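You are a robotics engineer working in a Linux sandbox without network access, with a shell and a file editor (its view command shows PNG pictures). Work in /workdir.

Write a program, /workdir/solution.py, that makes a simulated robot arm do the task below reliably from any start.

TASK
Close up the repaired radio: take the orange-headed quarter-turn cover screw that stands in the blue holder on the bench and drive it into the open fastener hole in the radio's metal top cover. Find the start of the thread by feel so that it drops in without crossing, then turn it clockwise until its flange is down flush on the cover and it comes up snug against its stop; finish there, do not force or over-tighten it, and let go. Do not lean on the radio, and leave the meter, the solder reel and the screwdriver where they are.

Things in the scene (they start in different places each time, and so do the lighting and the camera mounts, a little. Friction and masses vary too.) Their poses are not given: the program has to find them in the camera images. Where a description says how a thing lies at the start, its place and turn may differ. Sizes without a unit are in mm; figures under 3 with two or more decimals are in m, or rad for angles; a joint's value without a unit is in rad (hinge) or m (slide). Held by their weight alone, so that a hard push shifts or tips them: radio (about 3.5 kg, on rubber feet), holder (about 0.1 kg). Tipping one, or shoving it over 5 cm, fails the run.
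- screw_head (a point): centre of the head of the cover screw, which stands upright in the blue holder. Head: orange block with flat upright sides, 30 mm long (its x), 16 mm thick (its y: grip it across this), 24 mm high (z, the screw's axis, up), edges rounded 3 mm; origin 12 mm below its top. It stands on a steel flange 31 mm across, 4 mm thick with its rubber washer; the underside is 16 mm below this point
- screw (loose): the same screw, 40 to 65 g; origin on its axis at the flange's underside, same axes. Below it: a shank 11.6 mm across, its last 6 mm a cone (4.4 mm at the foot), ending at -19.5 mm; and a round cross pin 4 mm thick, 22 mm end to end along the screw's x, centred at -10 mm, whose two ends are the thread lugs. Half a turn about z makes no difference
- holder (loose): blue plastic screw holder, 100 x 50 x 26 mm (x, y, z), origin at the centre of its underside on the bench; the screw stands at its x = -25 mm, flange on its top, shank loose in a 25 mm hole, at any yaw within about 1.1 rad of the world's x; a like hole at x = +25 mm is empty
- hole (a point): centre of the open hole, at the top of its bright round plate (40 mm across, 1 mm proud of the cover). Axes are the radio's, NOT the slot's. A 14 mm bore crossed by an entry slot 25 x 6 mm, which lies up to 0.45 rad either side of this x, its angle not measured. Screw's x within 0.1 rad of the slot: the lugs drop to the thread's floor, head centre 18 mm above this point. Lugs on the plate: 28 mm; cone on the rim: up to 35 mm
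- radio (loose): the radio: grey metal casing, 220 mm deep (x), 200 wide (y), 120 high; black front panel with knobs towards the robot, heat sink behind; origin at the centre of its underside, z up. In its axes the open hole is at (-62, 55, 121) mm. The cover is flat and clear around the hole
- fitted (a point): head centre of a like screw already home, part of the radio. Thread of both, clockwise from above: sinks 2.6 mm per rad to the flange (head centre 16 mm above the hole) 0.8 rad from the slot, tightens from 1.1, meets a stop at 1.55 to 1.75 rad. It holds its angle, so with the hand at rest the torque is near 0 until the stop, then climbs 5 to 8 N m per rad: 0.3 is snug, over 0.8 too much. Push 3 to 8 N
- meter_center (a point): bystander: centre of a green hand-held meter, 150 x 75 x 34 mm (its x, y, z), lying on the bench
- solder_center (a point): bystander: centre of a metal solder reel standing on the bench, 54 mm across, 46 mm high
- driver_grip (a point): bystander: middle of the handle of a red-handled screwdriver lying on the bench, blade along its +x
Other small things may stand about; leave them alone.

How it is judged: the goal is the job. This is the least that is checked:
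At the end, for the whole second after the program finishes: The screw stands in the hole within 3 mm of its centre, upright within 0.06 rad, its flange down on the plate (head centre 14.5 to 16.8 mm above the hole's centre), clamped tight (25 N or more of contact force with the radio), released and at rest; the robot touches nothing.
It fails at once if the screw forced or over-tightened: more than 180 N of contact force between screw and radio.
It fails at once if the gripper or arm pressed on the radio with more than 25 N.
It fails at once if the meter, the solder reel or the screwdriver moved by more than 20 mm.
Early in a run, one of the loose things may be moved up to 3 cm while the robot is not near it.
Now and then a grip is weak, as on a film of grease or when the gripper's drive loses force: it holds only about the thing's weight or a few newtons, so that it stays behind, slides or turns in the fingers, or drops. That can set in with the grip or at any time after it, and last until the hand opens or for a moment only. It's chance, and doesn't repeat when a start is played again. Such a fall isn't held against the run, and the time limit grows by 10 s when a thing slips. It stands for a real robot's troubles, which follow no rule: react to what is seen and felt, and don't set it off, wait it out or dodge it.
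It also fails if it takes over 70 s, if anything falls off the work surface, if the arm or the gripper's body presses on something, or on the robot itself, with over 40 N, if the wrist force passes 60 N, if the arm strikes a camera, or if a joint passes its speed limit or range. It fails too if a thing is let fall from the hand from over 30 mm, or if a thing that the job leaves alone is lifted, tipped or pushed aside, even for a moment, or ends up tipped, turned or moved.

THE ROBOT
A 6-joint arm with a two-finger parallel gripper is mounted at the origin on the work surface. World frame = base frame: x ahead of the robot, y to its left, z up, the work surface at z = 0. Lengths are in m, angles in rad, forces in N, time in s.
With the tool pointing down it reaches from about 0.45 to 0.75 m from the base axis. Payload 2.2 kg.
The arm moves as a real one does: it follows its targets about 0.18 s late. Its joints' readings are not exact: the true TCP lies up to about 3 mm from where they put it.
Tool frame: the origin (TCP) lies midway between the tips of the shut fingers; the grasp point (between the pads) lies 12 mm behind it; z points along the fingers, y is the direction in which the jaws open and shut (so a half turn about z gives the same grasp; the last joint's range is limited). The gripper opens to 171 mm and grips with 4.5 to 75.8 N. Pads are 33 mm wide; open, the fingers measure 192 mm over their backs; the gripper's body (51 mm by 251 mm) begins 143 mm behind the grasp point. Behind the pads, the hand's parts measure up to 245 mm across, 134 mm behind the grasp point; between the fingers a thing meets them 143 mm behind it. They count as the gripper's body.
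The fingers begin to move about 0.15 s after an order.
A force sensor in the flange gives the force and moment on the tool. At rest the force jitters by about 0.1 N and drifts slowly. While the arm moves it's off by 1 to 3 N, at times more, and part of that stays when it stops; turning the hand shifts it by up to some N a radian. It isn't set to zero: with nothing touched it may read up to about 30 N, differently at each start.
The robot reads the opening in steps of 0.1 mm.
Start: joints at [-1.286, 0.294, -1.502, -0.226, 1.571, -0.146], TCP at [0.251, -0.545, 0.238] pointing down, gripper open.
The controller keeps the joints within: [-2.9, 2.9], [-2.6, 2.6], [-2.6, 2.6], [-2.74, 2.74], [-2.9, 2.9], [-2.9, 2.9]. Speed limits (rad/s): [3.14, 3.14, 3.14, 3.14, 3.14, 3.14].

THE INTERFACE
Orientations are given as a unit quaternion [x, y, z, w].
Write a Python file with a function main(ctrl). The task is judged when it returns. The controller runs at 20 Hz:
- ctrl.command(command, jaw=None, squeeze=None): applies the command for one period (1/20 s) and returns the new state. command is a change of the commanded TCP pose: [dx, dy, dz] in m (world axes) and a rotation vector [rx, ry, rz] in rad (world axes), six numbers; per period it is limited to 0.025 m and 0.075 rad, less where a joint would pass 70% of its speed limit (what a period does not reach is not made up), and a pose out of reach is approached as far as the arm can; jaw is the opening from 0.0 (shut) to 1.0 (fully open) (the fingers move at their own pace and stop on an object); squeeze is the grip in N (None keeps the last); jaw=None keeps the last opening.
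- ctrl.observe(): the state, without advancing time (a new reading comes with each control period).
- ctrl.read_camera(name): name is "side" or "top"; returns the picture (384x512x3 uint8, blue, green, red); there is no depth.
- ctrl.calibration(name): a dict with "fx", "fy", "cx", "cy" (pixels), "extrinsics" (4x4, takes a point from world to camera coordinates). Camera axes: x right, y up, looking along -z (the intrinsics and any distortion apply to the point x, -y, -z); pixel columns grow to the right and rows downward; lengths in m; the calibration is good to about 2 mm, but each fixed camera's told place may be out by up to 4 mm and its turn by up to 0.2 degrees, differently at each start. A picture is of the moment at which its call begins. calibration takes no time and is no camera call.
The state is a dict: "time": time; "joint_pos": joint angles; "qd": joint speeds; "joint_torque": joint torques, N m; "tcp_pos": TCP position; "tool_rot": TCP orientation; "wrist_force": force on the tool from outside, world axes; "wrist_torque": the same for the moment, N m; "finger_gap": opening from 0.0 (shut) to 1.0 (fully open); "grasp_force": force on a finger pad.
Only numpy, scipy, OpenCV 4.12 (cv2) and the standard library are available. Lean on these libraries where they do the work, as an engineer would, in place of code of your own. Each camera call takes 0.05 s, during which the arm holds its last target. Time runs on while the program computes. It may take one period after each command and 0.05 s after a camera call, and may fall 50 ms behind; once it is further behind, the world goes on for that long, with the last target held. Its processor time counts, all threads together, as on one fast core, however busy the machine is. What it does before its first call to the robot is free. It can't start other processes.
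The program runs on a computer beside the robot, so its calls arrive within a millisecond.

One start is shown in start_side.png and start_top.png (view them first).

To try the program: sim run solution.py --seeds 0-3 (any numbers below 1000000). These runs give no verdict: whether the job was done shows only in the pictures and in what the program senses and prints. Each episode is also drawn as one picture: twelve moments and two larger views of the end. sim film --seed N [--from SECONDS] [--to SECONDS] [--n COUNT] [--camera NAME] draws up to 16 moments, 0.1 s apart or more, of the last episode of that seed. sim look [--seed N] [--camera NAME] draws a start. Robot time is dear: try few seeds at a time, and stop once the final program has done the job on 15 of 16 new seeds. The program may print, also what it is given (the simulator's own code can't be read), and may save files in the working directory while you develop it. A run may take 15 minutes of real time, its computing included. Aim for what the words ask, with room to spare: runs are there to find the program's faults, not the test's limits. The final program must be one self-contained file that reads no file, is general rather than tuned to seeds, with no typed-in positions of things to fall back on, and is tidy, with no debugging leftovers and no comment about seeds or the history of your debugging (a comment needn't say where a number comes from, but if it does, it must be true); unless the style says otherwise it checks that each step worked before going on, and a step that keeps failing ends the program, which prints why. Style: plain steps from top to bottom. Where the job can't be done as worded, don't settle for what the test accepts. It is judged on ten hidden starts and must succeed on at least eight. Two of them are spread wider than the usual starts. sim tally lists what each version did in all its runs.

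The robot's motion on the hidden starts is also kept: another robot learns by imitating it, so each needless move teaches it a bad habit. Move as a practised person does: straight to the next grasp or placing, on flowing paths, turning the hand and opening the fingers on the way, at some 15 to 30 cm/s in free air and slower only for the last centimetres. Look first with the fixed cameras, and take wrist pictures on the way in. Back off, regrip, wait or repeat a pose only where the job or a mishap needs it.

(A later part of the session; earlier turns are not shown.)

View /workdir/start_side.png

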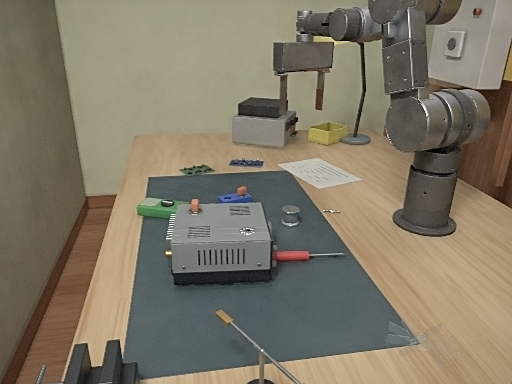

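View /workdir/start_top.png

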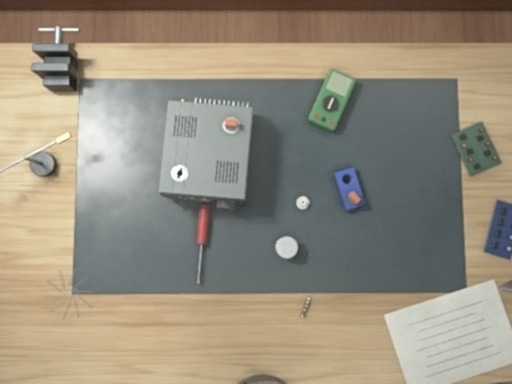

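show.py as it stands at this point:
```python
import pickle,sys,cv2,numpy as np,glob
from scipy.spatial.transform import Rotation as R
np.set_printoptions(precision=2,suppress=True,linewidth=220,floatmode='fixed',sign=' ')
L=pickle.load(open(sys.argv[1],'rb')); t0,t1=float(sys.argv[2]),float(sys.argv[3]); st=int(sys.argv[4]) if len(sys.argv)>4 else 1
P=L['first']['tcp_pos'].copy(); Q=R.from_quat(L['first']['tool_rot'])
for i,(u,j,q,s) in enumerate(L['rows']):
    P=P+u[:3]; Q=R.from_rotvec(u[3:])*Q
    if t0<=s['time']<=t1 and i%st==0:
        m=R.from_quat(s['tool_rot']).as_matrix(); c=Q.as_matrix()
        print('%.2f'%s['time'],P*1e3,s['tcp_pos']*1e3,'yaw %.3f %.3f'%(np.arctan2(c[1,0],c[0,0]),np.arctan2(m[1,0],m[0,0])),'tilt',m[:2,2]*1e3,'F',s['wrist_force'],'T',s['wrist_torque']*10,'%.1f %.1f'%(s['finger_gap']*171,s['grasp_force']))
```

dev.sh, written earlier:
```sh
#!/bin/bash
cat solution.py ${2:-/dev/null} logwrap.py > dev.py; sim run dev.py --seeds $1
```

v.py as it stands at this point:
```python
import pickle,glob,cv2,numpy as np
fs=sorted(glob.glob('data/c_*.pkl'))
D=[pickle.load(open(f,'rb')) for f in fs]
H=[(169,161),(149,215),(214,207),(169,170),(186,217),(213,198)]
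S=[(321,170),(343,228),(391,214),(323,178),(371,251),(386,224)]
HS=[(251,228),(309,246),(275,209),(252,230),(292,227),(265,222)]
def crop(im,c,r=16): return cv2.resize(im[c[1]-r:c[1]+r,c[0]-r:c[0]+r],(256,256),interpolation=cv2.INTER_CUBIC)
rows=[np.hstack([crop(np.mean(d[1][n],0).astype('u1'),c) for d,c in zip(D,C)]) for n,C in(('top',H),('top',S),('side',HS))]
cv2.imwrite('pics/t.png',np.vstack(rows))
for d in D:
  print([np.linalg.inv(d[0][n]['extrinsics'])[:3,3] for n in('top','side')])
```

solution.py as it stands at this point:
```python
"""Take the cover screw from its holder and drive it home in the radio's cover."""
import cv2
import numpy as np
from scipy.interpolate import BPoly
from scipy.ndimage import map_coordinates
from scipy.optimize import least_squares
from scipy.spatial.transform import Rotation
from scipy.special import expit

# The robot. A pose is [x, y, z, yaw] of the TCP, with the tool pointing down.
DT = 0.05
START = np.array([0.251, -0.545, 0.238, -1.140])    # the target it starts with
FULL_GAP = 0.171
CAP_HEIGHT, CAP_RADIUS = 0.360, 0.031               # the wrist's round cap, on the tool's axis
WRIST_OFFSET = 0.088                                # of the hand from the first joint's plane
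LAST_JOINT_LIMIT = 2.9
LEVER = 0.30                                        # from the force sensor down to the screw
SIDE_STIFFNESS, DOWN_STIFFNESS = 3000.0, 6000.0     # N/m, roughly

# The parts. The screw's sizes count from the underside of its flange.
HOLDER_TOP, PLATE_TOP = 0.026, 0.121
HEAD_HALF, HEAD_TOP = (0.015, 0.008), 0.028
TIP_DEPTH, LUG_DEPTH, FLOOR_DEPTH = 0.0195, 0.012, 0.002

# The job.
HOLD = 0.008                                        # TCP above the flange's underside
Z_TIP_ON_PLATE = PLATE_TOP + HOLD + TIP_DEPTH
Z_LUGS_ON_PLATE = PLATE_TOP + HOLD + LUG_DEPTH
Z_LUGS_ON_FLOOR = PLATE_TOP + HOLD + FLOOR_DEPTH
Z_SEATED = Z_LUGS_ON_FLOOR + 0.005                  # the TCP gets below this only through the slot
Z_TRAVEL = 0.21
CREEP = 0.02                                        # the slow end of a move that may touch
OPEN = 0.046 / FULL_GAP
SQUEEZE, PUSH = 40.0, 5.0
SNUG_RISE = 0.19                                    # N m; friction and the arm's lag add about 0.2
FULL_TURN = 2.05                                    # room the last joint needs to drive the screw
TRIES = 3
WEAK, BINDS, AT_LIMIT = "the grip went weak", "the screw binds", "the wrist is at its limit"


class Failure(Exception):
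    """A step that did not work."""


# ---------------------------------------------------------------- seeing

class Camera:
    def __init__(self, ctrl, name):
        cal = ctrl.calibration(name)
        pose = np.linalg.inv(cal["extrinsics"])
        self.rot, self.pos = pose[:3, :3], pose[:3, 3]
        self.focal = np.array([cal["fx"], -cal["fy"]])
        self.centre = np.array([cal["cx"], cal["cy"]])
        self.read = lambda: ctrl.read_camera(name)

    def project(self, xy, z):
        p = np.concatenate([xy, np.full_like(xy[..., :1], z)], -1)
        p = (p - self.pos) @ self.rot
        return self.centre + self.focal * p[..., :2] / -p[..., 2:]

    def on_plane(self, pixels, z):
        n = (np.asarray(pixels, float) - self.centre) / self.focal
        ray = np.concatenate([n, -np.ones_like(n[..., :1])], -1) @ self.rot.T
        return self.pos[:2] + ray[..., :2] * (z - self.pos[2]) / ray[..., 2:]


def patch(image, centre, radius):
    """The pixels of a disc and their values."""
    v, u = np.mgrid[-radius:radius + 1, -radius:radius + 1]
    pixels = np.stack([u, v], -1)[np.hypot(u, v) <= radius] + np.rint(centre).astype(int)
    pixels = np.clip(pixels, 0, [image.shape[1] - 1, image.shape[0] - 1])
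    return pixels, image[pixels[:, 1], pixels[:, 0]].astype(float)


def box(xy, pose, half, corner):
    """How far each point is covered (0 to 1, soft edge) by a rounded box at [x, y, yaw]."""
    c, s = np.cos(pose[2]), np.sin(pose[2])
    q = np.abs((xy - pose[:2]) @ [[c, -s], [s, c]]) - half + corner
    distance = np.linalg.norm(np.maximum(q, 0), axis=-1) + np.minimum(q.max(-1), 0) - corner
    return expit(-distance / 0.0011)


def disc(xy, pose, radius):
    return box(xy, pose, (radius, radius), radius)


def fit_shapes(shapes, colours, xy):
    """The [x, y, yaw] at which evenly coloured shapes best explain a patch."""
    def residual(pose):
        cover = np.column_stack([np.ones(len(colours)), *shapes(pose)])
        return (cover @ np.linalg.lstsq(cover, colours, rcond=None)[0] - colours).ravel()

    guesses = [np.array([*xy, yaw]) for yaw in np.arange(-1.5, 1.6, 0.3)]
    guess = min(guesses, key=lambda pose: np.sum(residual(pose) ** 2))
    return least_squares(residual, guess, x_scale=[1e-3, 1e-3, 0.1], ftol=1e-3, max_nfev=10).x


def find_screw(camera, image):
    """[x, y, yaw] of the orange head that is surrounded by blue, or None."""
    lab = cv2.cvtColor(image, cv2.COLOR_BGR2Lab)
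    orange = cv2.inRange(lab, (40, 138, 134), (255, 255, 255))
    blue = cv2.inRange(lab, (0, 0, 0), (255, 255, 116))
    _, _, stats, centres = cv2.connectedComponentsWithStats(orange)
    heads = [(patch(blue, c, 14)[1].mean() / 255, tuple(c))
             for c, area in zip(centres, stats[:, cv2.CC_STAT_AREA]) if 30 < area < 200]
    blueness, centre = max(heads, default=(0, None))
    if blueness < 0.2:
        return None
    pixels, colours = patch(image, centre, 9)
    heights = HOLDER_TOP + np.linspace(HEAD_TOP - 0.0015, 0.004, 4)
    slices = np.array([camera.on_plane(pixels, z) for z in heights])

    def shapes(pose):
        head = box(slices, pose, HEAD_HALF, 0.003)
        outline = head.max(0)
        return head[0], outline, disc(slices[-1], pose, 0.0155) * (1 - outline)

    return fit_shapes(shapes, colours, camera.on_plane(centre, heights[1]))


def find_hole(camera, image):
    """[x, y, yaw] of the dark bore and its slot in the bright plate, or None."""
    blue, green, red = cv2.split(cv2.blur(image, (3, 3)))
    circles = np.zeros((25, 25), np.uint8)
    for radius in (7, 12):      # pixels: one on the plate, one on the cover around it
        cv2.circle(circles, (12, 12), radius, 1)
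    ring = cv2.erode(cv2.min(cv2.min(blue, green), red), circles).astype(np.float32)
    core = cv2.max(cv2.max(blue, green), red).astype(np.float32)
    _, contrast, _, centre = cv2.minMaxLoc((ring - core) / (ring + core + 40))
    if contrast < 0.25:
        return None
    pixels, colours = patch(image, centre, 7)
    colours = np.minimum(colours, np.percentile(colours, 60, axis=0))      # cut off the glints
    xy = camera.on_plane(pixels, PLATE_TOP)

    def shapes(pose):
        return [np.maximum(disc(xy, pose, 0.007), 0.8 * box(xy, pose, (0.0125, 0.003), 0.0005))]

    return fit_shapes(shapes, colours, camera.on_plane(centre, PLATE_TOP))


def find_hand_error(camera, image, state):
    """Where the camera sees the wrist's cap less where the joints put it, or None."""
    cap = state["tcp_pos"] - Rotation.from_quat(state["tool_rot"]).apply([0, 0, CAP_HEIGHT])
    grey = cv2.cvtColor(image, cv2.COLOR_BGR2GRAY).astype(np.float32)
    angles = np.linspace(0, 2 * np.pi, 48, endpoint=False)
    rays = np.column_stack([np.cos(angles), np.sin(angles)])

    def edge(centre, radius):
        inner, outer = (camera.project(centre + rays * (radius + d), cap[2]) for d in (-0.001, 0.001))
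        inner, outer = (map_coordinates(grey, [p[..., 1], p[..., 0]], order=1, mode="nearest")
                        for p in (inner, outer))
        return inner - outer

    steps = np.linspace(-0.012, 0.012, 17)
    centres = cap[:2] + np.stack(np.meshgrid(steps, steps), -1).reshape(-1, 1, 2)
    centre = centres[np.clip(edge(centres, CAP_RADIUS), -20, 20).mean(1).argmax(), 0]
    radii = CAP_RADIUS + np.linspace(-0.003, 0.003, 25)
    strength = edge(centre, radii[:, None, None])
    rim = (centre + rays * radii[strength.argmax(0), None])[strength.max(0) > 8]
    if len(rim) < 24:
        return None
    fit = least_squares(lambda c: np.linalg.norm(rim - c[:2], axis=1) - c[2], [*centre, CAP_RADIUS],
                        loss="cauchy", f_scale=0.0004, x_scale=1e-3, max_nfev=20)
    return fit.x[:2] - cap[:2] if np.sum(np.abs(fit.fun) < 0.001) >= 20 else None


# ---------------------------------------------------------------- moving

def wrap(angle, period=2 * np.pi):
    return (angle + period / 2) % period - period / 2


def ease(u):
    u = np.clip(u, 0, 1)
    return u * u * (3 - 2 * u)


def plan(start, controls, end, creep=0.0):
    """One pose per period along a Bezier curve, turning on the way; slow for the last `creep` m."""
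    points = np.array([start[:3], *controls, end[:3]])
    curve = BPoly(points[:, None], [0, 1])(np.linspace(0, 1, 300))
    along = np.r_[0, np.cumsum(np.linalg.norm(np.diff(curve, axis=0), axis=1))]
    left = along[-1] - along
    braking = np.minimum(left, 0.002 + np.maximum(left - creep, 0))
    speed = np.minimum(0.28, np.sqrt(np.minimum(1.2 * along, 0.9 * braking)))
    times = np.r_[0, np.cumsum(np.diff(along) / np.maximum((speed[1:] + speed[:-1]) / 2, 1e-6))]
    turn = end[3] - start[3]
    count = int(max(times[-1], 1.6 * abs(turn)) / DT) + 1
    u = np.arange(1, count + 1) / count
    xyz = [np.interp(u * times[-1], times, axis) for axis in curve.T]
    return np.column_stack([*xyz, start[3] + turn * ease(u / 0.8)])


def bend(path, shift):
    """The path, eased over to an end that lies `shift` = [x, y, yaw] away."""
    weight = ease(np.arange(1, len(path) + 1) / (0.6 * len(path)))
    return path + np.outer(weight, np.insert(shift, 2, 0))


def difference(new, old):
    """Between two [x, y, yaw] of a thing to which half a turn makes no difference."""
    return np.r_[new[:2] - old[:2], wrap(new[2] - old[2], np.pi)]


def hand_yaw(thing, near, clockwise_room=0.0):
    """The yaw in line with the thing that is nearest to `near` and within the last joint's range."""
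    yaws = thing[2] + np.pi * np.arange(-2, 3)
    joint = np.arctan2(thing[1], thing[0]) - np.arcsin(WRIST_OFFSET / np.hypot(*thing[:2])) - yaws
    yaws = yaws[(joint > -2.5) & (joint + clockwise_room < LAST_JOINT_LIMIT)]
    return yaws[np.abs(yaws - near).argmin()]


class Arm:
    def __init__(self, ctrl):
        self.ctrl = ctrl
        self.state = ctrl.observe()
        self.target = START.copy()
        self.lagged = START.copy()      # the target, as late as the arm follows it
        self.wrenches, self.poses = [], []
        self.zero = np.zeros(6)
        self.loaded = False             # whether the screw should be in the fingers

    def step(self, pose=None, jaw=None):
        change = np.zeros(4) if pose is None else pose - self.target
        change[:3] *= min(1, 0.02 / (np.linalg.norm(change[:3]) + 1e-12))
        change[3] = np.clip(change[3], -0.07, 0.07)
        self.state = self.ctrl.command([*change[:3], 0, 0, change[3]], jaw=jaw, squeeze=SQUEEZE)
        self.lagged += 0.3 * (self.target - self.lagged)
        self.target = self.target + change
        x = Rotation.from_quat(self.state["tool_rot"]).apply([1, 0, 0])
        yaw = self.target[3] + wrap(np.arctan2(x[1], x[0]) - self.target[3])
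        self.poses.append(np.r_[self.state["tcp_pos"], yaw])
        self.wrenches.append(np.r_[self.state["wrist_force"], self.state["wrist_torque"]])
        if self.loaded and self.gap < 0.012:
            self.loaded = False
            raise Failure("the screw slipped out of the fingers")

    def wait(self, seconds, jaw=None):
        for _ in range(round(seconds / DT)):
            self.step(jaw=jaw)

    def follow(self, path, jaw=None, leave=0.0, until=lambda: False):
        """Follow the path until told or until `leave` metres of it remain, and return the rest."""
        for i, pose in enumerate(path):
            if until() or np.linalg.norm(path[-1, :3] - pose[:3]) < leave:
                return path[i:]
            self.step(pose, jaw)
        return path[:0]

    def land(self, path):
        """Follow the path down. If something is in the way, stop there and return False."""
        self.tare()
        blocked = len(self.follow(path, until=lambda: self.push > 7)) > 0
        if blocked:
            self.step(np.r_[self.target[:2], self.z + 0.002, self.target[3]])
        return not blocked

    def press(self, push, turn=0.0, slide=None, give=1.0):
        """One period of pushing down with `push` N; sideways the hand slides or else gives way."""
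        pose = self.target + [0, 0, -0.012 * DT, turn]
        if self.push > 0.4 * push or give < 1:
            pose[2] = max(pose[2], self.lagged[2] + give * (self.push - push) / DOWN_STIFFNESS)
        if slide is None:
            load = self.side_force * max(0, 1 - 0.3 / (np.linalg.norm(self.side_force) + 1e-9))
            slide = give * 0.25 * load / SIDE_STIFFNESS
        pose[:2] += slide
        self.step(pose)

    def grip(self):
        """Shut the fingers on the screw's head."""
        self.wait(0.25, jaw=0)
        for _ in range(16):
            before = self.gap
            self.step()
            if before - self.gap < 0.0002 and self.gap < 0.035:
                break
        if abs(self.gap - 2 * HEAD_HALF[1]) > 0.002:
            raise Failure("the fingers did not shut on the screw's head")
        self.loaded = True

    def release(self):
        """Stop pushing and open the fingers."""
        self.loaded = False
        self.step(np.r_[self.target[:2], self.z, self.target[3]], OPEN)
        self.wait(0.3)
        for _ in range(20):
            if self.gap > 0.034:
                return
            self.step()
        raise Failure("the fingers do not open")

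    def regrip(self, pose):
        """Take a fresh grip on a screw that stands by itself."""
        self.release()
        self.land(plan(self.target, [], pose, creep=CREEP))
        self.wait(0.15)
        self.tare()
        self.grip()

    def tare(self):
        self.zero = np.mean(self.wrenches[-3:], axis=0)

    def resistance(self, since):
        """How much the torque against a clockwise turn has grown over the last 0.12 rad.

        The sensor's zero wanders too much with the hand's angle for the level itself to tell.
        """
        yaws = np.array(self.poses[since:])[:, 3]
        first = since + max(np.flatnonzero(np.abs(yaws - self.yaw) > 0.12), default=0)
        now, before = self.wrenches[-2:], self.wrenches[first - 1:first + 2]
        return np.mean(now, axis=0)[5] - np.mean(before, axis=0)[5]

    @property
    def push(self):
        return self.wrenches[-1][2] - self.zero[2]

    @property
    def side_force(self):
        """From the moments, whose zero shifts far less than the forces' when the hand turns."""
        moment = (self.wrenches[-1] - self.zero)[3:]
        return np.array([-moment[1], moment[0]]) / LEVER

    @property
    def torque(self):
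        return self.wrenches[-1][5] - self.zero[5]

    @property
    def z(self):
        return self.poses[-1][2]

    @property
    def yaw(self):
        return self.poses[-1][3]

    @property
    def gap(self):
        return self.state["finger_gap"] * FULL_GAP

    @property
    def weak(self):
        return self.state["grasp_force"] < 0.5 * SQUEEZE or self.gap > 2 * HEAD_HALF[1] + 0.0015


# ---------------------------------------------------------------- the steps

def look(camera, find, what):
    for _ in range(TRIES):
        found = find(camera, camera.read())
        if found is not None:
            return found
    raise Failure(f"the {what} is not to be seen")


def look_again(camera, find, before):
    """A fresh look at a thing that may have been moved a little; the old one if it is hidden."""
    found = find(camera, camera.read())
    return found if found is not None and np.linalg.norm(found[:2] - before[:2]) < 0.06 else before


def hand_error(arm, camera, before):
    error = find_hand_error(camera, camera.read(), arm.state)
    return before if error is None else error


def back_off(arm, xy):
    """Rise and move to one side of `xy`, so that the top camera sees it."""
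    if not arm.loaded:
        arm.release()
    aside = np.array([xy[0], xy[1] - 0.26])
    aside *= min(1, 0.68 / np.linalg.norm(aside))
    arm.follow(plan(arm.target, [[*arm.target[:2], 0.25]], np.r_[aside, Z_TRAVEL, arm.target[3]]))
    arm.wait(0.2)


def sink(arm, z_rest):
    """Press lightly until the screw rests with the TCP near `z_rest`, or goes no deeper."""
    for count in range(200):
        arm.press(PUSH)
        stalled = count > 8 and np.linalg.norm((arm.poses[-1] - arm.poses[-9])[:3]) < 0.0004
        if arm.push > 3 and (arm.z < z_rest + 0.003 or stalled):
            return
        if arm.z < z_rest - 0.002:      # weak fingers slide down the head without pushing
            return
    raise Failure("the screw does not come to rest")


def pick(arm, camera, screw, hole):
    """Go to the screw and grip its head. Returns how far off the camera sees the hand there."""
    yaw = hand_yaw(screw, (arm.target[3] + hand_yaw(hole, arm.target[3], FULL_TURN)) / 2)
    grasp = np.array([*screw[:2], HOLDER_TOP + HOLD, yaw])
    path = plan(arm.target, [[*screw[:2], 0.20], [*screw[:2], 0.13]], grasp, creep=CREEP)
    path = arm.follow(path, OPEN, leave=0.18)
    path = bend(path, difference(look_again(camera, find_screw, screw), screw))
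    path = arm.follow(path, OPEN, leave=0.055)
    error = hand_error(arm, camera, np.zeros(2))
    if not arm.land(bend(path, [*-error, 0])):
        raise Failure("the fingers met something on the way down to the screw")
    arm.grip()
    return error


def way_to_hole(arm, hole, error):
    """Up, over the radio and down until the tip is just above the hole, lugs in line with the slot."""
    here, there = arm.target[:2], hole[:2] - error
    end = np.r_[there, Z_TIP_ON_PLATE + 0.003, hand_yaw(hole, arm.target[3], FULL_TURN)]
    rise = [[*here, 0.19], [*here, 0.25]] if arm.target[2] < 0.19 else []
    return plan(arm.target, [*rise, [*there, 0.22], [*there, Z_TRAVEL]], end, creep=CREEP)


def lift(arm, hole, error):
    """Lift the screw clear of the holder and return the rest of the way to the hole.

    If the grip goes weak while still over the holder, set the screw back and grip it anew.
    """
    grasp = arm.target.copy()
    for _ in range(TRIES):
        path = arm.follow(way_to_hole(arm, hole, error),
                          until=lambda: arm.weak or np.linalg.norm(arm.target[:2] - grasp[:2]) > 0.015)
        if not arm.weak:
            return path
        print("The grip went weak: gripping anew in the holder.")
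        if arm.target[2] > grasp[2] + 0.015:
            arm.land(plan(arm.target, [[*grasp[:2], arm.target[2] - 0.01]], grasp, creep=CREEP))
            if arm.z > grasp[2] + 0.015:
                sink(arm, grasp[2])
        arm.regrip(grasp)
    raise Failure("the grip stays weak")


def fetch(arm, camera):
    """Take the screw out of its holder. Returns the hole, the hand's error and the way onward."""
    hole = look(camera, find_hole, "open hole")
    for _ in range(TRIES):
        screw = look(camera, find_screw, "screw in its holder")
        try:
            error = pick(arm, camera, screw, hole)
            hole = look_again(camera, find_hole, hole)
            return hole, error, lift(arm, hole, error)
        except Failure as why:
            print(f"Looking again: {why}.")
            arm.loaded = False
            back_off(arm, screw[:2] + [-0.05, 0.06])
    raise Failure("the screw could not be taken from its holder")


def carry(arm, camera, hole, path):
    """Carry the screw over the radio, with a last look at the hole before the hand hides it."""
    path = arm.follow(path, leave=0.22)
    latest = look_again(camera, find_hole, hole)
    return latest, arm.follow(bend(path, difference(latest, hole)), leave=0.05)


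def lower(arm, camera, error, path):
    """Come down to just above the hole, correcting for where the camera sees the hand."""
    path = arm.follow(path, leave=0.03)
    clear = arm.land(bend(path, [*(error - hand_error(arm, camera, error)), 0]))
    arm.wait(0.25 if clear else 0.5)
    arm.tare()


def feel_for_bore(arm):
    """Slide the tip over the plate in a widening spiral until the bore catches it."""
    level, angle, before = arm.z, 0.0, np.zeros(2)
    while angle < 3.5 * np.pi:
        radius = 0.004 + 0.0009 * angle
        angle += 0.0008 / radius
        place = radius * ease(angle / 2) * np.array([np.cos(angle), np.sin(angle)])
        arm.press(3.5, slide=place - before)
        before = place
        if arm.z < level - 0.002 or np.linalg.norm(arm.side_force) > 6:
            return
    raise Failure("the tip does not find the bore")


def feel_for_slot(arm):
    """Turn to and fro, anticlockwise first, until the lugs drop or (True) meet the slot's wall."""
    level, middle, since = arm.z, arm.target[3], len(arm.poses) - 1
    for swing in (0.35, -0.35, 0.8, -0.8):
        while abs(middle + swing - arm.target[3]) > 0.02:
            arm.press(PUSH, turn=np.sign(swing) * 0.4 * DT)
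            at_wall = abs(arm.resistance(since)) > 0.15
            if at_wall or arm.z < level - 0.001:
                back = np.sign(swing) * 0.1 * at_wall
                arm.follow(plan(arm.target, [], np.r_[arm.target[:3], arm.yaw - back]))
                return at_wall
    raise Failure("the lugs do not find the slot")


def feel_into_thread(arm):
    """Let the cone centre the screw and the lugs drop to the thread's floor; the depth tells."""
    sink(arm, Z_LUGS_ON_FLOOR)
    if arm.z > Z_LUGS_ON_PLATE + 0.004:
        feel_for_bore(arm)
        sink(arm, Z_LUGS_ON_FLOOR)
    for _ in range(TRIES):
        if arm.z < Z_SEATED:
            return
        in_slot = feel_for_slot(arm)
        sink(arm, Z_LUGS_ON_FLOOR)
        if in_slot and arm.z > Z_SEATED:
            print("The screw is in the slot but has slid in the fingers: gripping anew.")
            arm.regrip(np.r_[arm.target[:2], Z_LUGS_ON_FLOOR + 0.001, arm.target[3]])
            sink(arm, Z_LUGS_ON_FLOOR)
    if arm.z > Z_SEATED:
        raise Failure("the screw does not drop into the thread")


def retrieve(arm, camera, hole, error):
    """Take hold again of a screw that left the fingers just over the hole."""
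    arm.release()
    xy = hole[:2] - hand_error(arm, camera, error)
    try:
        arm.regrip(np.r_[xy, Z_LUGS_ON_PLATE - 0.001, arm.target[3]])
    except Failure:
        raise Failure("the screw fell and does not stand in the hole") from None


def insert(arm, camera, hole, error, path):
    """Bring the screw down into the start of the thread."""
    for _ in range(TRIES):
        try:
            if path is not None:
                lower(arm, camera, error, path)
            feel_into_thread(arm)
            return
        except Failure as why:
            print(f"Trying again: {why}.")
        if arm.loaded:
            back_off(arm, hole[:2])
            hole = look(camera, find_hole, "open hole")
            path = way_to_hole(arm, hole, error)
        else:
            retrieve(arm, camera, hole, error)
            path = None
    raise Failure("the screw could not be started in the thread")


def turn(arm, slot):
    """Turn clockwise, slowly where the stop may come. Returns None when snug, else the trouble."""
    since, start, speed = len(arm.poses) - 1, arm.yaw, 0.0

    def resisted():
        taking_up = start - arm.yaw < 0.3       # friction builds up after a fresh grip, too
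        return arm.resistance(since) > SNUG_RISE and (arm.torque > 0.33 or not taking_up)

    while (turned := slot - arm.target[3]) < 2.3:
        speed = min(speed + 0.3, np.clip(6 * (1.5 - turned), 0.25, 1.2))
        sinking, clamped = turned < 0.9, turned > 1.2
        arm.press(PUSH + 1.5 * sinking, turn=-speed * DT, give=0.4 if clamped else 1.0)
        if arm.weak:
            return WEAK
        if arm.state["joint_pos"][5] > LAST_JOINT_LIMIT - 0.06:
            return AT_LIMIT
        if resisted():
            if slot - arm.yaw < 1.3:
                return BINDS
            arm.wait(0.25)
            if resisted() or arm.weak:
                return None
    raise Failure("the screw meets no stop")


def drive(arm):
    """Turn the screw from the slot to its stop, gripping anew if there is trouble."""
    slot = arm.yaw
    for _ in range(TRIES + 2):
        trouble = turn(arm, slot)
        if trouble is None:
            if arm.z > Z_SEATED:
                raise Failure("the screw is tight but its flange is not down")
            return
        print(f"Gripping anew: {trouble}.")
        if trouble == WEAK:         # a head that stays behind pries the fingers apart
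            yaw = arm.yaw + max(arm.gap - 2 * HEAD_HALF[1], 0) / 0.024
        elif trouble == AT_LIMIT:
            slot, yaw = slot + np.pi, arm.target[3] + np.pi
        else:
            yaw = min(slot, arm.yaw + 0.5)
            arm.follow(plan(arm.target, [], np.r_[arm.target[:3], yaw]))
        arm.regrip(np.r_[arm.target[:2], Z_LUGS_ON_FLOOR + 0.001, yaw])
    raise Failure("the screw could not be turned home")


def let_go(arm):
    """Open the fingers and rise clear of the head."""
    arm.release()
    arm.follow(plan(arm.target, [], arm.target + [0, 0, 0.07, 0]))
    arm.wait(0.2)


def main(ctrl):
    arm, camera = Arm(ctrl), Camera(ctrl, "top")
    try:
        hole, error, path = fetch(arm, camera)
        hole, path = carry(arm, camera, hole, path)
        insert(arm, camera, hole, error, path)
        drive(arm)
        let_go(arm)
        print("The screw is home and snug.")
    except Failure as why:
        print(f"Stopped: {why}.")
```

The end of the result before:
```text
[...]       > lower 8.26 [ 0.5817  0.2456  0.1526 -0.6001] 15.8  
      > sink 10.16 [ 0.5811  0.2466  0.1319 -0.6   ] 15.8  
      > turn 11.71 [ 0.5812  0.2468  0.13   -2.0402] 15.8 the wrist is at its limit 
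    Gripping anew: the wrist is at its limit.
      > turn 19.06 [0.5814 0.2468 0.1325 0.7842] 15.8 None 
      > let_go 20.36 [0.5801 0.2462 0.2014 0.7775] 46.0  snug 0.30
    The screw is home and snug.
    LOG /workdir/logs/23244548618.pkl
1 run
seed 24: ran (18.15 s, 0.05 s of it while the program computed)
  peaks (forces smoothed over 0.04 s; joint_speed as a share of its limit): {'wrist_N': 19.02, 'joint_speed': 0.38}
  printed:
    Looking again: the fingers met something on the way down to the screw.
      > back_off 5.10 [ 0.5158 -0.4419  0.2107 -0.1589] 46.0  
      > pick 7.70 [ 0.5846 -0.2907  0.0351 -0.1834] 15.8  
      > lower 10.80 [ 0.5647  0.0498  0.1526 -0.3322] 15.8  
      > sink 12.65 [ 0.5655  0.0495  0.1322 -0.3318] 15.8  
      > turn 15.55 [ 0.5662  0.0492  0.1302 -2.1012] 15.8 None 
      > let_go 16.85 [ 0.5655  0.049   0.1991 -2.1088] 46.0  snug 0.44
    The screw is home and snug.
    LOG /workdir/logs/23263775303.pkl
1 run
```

```bash
cd /workdir; python3 show.py logs/23244548618.pkl 17.0 19.6 2 | awk '{$1=$1};1' | sed 's/\[[^]]*\] \[[^]]*\] yaw/yaw/; s/tilt \[[^]]*\]//'
python3 - <<'E'
s=open('solution.py').read()
s=s.replace('''    """Open the fingers and rise clear of the head."""
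    arm.release()
    arm.follow(plan(arm.target, [], arm.target + [0, 0, 0.07, 0]))
    arm.wait(0.2)
''','''    """Open the fingers and rise clear of the head. Returns the torque that the hand was holding."""
    arm.tare()
    arm.release()
    held = -arm.torque
    arm.follow(plan(arm.target, [], arm.target + [0, 0, 0.07, 0]))
    arm.wait(0.2)
    return held
''').replace('''        let_go(arm)
        print("The screw is home and snug.")''','''        torque = let_go(arm)
        print(f"The screw is home, tightened to {torque:.2f} N m.")''')
s=s.replace('''    """Between two [x, y, yaw] of''','''    """The step between two [x, y, yaw] of''')
s=s.replace('''def hand_error(arm, camera, before):
''','''def hand_error(arm, camera, before):
    """How far off the camera sees the hand just now; the old value if the cap is not made out."""
''')
open('solution.py','w').write(s)
E
sed -n 1,45p solution.py
```

```text
17.06 yaw 1.040 1.040  F [-17.37 8.08 -1.72] T [-0.35 -1.26 1.08] 46.0 0.0
17.16 yaw 1.040 1.040  F [-17.43 8.27 -1.73] T [-0.50 -1.19 1.23] 46.0 0.0
17.26 yaw 1.040 1.040  F [-17.23 8.16 -1.59] T [-0.45 -1.34 1.21] 46.0 0.0
17.36 yaw 1.040 1.040  F [-17.32 8.24 -1.63] T [-0.45 -1.17 1.18] 46.0 0.0
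17.46 yaw 1.040 1.040  F [-17.29 8.21 -1.63] T [-0.50 -1.29 1.13] 43.2 0.0
17.56 yaw 1.040 1.040  F [-17.45 8.17 -1.40] T [-0.50 -1.01 1.23] 32.3 0.0
17.66 yaw 1.040 1.040  F [-17.18 8.08 -1.48] T [-0.44 -1.37 1.22] 19.8 0.0
17.76 yaw 1.040 1.040  F [-12.92 7.62 -4.81] T [ -0.90 -14.73 1.61] 15.8 39.8
17.86 yaw 1.015 1.038  F [-13.49 7.89 -4.40] T [ 0.09 -14.04 1.93] 15.8 39.8
17.96 yaw 0.990 1.025  F [-12.94 7.67 -4.97] T [ -0.99 -15.30 2.22] 15.8 39.8
18.06 yaw 0.965 1.005  F [-15.57 7.18 -1.91] T [-3.97 -8.25 2.43] 15.8 39.8
18.16 yaw 0.940 0.982  F [-17.92 6.29 2.28] T [-7.78 2.62 2.34] 15.8 39.8
18.26 yaw 0.915 0.958  F [-20.26 5.33 4.04] T [-9.76 7.52 2.62] 15.8 39.8
18.36 yaw 0.890 0.933  F [-19.47 5.66 3.17] T [-9.18 4.02 2.73] 15.8 39.9
18.46 yaw 0.865 0.908  F [-18.88 6.22 2.60] T [-8.57 1.88 2.82] 15.8 39.8
18.56 yaw 0.840 0.883  F [-17.58 6.18 2.25] T [-8.16 0.71 3.40] 15.8 39.9
18.66 yaw 0.815 0.858  F [-16.99 6.39 3.67] T [-7.39 -0.42 3.63] 15.8 39.9
18.76 yaw 0.790 0.833  F [-16.78 6.64 4.81] T [-7.07 -0.81 4.46] 15.8 39.9
18.86 yaw 0.778 0.809  F [-16.40 6.61 5.09] T [-6.51 -1.30 5.09] 15.8 39.9
18.96 yaw 0.778 0.792  F [-16.74 7.14 5.22] T [-6.33 -1.78 5.63] 15.8 39.9
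19.06 yaw 0.778 0.784  F [-16.60 7.65 5.02] T [-6.06 -1.55 5.64] 15.8 39.9
19.16 yaw 0.778 0.781  F [-15.44 7.33 3.40] T [-5.37 -4.84 5.75] 15.8 39.9
19.26 yaw 0.778 0.778  F [-13.56 9.06 0.01] T [-1.00 -7.23 2.64] 18.7 0.8
19.36 yaw 0.778 0.778  F [-17.22 9.74 -1.89] T [-0.15 -0.52 2.54] 29.5 0.0
19.46 yaw 0.778 0.777  F [-16.74 8.83 -1.03] T [-0.52 -1.19 2.53] 41.7 0.0
19.56 yaw 0.778 0.777  F [-16.79 8.97 -1.75] T [-0.59 -1.12 2.57] 45.4 0.0
"""Take the cover screw from its holder and drive it home in the radio's cover."""
import cv2
import numpy as np
from scipy.interpolate import BPoly
from scipy.ndimage import map_coordinates
from scipy.optimize import least_squares
from scipy.spatial.transform import Rotation
from scipy.special import expit

# The robot. A pose is [x, y, z, yaw] of the TCP, with the tool pointing down.
DT = 0.05
START = np.array([0.251, -0.545, 0.238, -1.140])    # the target it starts with
FULL_GAP = 0.171
CAP_HEIGHT, CAP_RADIUS = 0.360, 0.031               # the wrist's round cap, on the tool's axis
WRIST_OFFSET = 0.088                                # of the hand from the first joint's plane
LAST_JOINT_LIMIT = 2.9
LEVER = 0.30                                        # from the force sensor down to the screw
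SIDE_STIFFNESS, DOWN_STIFFNESS = 3000.0, 6000.0     # N/m, roughly

# The parts. The screw's sizes count from the underside of its flange.
HOLDER_TOP, PLATE_TOP = 0.026, 0.121
HEAD_HALF, HEAD_TOP = (0.015, 0.008), 0.028
TIP_DEPTH, LUG_DEPTH, FLOOR_DEPTH = 0.0195, 0.012, 0.002

# The job.
HOLD = 0.008                                        # TCP above the flange's underside
Z_TIP_ON_PLATE = PLATE_TOP + HOLD + TIP_DEPTH
Z_LUGS_ON_PLATE = PLATE_TOP + HOLD + LUG_DEPTH
Z_LUGS_ON_FLOOR = PLATE_TOP + HOLD + FLOOR_DEPTH
Z_SEATED = Z_LUGS_ON_FLOOR + 0.005                  # the TCP gets below this only through the slot
Z_TRAVEL = 0.21
CREEP = 0.02                                        # the slow end of a move that may touch
OPEN = 0.046 / FULL_GAP
SQUEEZE, PUSH = 40.0, 5.0
SNUG_RISE = 0.19                                    # N m; friction and the arm's lag add about 0.2
FULL_TURN = 2.05                                    # room the last joint needs to drive the screw
TRIES = 3
WEAK, BINDS, AT_LIMIT = "the grip went weak", "the screw binds", "the wrist is at its limit"


class Failure(Exception):
    """A step that did not work."""


# ---------------------------------------------------------------- seeing
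```

```bash
cd /workdir; sim run solution.py --seeds 1000-1007
```

```text
seed 1000: ran (14.56 s, 0.06 s of it while the program computed)
  peaks (forces smoothed over 0.04 s; joint_speed as a share of its limit): {'wrist_N': 7.6, 'joint_speed': 0.38}
  printed:
    The screw is home, tightened to 0.44 N m.
seed 1001: ran (14.16 s, 0.06 s of it while the program computed)
  peaks (forces smoothed over 0.04 s; joint_speed as a share of its limit): {'wrist_N': 7.35, 'joint_speed': 0.38}
  printed:
    The screw is home, tightened to 0.41 N m.
seed 1002: ran (13.4 s, 0.05 s of it while the program computed)
  peaks (forces smoothed over 0.04 s; joint_speed as a share of its limit): {'wrist_N': 7.52, 'joint_speed': 0.38}
  printed:
    The screw is home, tightened to 0.43 N m.
seed 1003: ran (14.0 s, 0.05 s of it while the program computed)
  peaks (forces smoothed over 0.04 s; joint_speed as a share of its limit): {'wrist_N': 8.62, 'joint_speed': 0.38}
  printed:
    The screw is home, tightened to 0.51 N m.
seed 1004: ran (14.1 s, 0.05 s of it while the program computed)
  peaks (forces smoothed over 0.04 s; joint_speed as a share of its limit): {'wrist_N': 7.84, 'joint_speed': 0.39}
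  printed:
    The screw is home, tightened to 0.40 N m.
seed 1005: ran (14.06 s, 0.06 s of it while the program computed)
  peaks (forces smoothed over 0.04 s; joint_speed as a share of its limit): {'wrist_N': 7.33, 'joint_speed': 0.38}
  printed:
    The screw is home, tightened to 0.48 N m.
seed 1006: ran (15.11 s, 0.06 s of it while the program computed)
  peaks (forces smoothed over 0.04 s; joint_speed as a share of its limit): {'wrist_N': 7.05, 'joint_speed': 0.38}
  printed:
    The screw is home, tightened to 0.37 N m.
seed 1007: ran (14.65 s, 0.05 s of it while the program computed)
  peaks (forces smoothed over 0.04 s; joint_speed as a share of its limit): {'wrist_N': 10.11, 'joint_speed': 0.38}
  printed:
    The screw is home, tightened to 0.38 N m.
seed 1000 drawn, picture: /workdir/pics/film_44_1000.png
seed 1001 drawn, picture: /workdir/pics/film_44_1001.png
seed 1002 drawn, picture: /workdir/pics/film_44_1002.png
seed 1003 drawn, picture: /workdir/pics/film_44_1003.png
seed 1004 drawn, picture: /workdir/pics/film_44_1004.png
seed 1005 drawn, picture: /workdir/pics/film_44_1005.png
seed 1006 drawn, picture: /workdir/pics/film_44_1006.png
seed 1007 drawn, picture: /workdir/pics/film_44_1007.png
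8 run
```

```bash
cd /workdir; sim run solution.py --seeds 1008-1015 | grep -v drawn; python3 - <<'E'
import cv2,glob,numpy as np
T=[]
for s in range(1000,1016):
    im=cv2.imread(glob.glob(f'pics/film_*_{s}.png')[0]); t=im[800:1060,680:1060].copy(); cv2.putText(t,str(s),(4,16),0,.6,(0,0,255),2); T.append(t)
cv2.imwrite('pics/t.png',np.vstack([np.hstack(T[i:i+4]) for i in range(0,16,4)]))
E
sim tally | tail -8
```

View /workdir/pics/t.png

```text
seed 1008: ran (16.41 s, 0.06 s of it while the program computed)
  peaks (forces smoothed over 0.04 s; joint_speed as a share of its limit): {'wrist_N': 5.4, 'joint_speed': 0.38}
  printed:
    The grip went weak: gripping anew in the holder.
    The screw is home, tightened to 0.46 N m.
seed 1009: ran (14.3 s, 0.05 s of it while the program computed)
  peaks (forces smoothed over 0.04 s; joint_speed as a share of its limit): {'wrist_N': 8.95, 'joint_speed': 0.38}
  printed:
    The screw is home, tightened to 0.47 N m.
seed 1010: ran (14.46 s, 0.06 s of it while the program computed)
  peaks (forces smoothed over 0.04 s; joint_speed as a share of its limit): {'wrist_N': 5.92, 'joint_speed': 0.38}
  printed:
    The screw is home, tightened to 0.49 N m.
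seed 1011: ran (14.07 s, 0.07 s of it while the program computed)
  peaks (forces smoothed over 0.04 s; joint_speed as a share of its limit): {'wrist_N': 7.42, 'joint_speed': 0.38}
  printed:
    The screw is home, tightened to 0.39 N m.
seed 1012: ran (14.11 s, 0.06 s of it while the program computed)
  peaks (forces smoothed over 0.04 s; joint_speed as a share of its limit): {'wrist_N': 7.59, 'joint_speed': 0.38}
  printed:
    The screw is home, tightened to 0.45 N m.
seed 1013: ran (14.6 s, 0.05 s of it while the program computed)
  peaks (forces smoothed over 0.04 s; joint_speed as a share of its limit): {'wrist_N': 6.85, 'joint_speed': 0.38}
  printed:
    The screw is home, tightened to 0.46 N m.
seed 1014: ran (14.56 s, 0.06 s of it while the program computed)
  peaks (forces smoothed over 0.04 s; joint_speed as a share of its limit): {'wrist_N': 8.5, 'joint_speed': 0.39}
  printed:
    The screw is home, tightened to 0.47 N m.
seed 1015: ran (14.01 s, 0.06 s of it while the program computed)
  peaks (forces smoothed over 0.04 s; joint_speed as a share of its limit): {'wrist_N': 9.17, 'joint_speed': 0.38}
  printed:
    The screw is home, tightened to 0.46 N m.
8 run
version 8, dev.py: 1 runs, on seeds 19; peak wrist force 11 N, highest fall 0 mm, largest shift of a thing to be left alone 3 mm
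version 9, dev.py: 1 runs, on seeds 20; peak wrist force 7 N, highest fall 16 mm, largest shift of a thing to be left alone 1 mm
version 10, dev.py: 1 runs, on seeds 21; peak wrist force 10 N, highest fall 0 mm, largest shift of a thing to be left alone 1 mm
version 11, dev.py: 1 runs, on seeds 22; peak wrist force 10 N, highest fall 0 mm, largest shift of a thing to be left alone 6 mm
version 12, dev.py: 1 runs, on seeds 12; peak wrist force 8 N, highest fall 0 mm, largest shift of a thing to be left alone 1 mm
version 13, dev.py: 1 runs, on seeds 23; peak wrist force 7 N, highest fall 0 mm, largest shift of a thing to be left alone 1 mm
version 14, dev.py: 1 runs, on seeds 24; peak wrist force 19 N, highest fall 0 mm, largest shift of a thing to be left alone 2 mm
version 15, solution.py as it stands: 16 runs, on seeds 1000-1015; peak wrist force 10 N, highest fall 0 mm, largest shift of a thing to be left alone 3 mm
```

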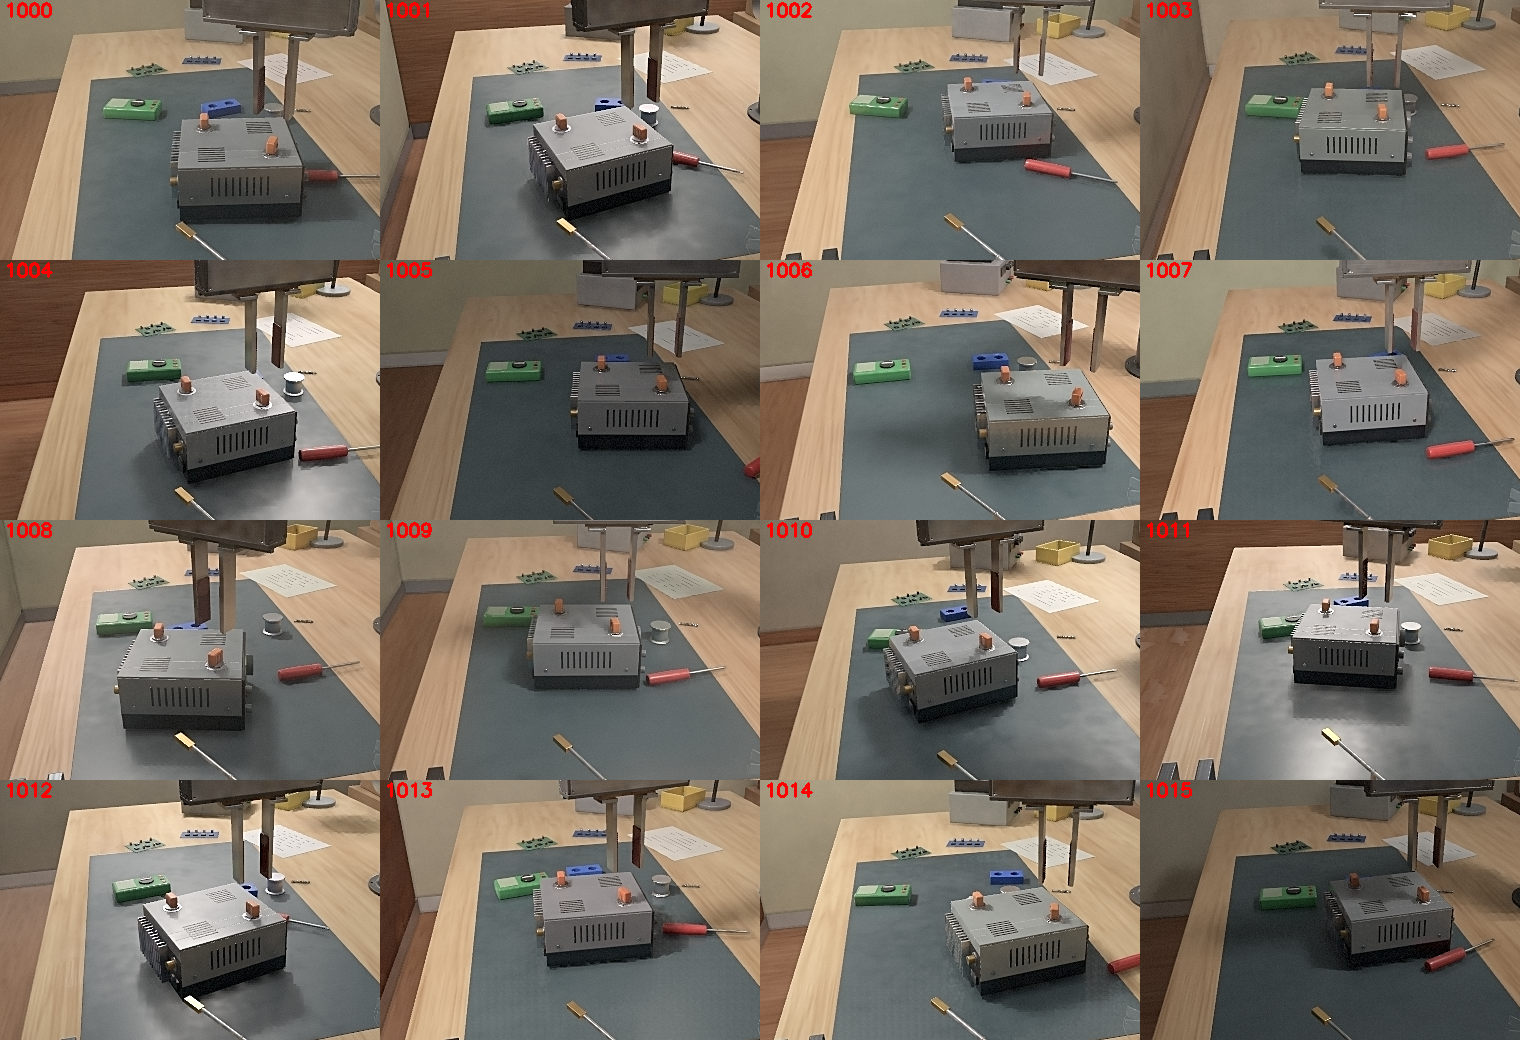

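```bash
cd /workdir; sim tally; python3 - <<'E'
import cv2,glob,numpy as np,pickle
def cents(im,scale):
    lab=cv2.cvtColor(im,cv2.COLOR_BGR2Lab); out={}
    for n,m in dict(holder=cv2.inRange(lab,(0,0,0),(255,255,114)),meter=cv2.inRange(lab,(0,0,0),(255,108,255)),driver=cv2.inRange(lab,(0,156,0),(255,255,255))).items():
        m[:,int(430*scale):]=0; k,l,st,c=cv2.connectedComponentsWithStats(m)
        if k>1: i=1+st[1:,4].argmax(); out[n]=(np.array(cv2.minAreaRect(cv2.findNonZero((l==i).astype('u1')))[0])+.5)/scale
    return out
for f,s in (('23144500967',22),('22850100051',19),('23096743493',20)):
    L=pickle.load(open(f'logs/{f}.pkl','rb')); a=L['pics'][0][2]
    b=cv2.imread(sorted(glob.glob(f'pics/film_*_{s}.png'))[-1])[675:,:600]
    A,B=cents(a,1),cents(b,600/512); print(s,{k:np.round((B[k]-A[k])*2.55,1) for k in A if k in B})
E
```

```text
versions 1-3: 11 runs
version 4, dev.py: 8 runs, on seeds 3-10; peak wrist force 38 N, highest fall 0 mm, largest shift of a thing to be left alone 5 mm
version 5, dev.py: 8 runs, on seeds 5-6,11-16; peak wrist force 8 N, highest fall 0 mm, largest shift of a thing to be left alone 3 mm
version 6, dev.py: 1 runs, on seeds 17; peak wrist force 9 N, highest fall 0 mm, largest shift of a thing to be left alone 4 mm
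version 7, dev.py: 1 runs, on seeds 18; peak wrist force 7 N, highest fall 0 mm, largest shift of a thing to be left alone 1 mm
version 8, dev.py: 1 runs, on seeds 19; peak wrist force 11 N, highest fall 0 mm, largest shift of a thing to be left alone 3 mm
version 9, dev.py: 1 runs, on seeds 20; peak wrist force 7 N, highest fall 16 mm, largest shift of a thing to be left alone 1 mm
version 10, dev.py: 1 runs, on seeds 21; peak wrist force 10 N, highest fall 0 mm, largest shift of a thing to be left alone 1 mm
version 11, dev.py: 1 runs, on seeds 22; peak wrist force 10 N, highest fall 0 mm, largest shift of a thing to be left alone 6 mm
version 12, dev.py: 1 runs, on seeds 12; peak wrist force 8 N, highest fall 0 mm, largest shift of a thing to be left alone 1 mm
version 13, dev.py: 1 runs, on seeds 23; peak wrist force 7 N, highest fall 0 mm, largest shift of a thing to be left alone 1 mm
version 14, dev.py: 1 runs, on seeds 24; peak wrist force 19 N, highest fall 0 mm, largest shift of a thing to be left alone 2 mm
version 15, solution.py as it stands: 16 runs, on seeds 1000-1015; peak wrist force 10 N, highest fall 0 mm, largest shift of a thing to be left alone 3 mm
22 {'holder': array([-20.6,   1.1]), 'meter': array([-18.9,   0.1]), 'driver': array([-12.7, -14.9])}
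19 {'holder': array([-20.5,  13.1]), 'meter': array([-17.6,   1.6]), 'driver': array([-12.3, -28.9])}
20 {'holder': array([-18.5,  -0.8]), 'meter': array([-18.8,   7.9])}
```

```bash
cd /workdir; python3 - <<'E'
import cv2,glob,numpy as np,pickle
def cents(im):
    lab=cv2.cvtColor(im,cv2.COLOR_BGR2Lab); out={}
    for n,m in dict(holder=cv2.inRange(lab,(0,0,0),(255,255,116)),meter=cv2.inRange(lab,(0,0,0),(255,110,255)),driver=cv2.inRange(lab,(0,154,0),(255,255,255))).items():
        m[:,430:]=0; k,l,st,c=cv2.connectedComponentsWithStats(m)
        if k>1: i=1+st[1:,4].argmax(); out[n]=np.array(cv2.minAreaRect(cv2.findNonZero((l==i).astype('u1')))[0])
    return out
for f in sorted(glob.glob('logs/22[25]*')):
    L=pickle.load(open(f,'rb'))
    if len(L['pics'])<6: continue
    A,B=cents(L['pics'][0][2]),cents(L['pics'][-1][2]); print(f[-9:],{k:round(float(np.linalg.norm(B[k]-A[k])*2.55),1) for k in A if k in B})
E
mkdir -p dev && mv cap.py v.py v2.py vis.py vis0.py e1*.py capfit.py dev.py dev.sh inj.* probe.py logwrap.py show.py tq.py truth.py moved.py holes.py margins.py data logs looks dev/; ls
```

```text
15089.pkl {'holder': 0.2, 'meter': 7.3}
93590.pkl {'holder': 2.4, 'meter': 0.9, 'driver': 0.2}
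84688.pkl {'holder': 0.7, 'meter': 1.8}
99938.pkl {'holder': 0.9, 'meter': 0.5, 'driver': 32.5}
94418.pkl {'holder': 2.1, 'meter': 1.1, 'driver': 5.0}
61425.pkl {'holder': 1.9, 'meter': 1.4}
04773.pkl {'holder': 3.0, 'meter': 1.2, 'driver': 0.1}
41021.pkl {'holder': 0.2, 'meter': 4.7}
54346.pkl {'holder': 1.0, 'meter': 0.3, 'driver': 31.5}
00096.pkl {'holder': 2.0, 'meter': 1.0}
83183.pkl {'holder': 2.1, 'meter': 4.8, 'driver': 34.5}
37555.pkl {'holder': 1.3, 'meter': 1.4, 'driver': 1.3}
54493.pkl {'holder': 2.0, 'meter': 21.4}
72204.pkl {'holder': 0.8, 'meter': 11.8, 'driver': 0.4}
dev
pics
solution.py
start_side.png
start_top.png
```

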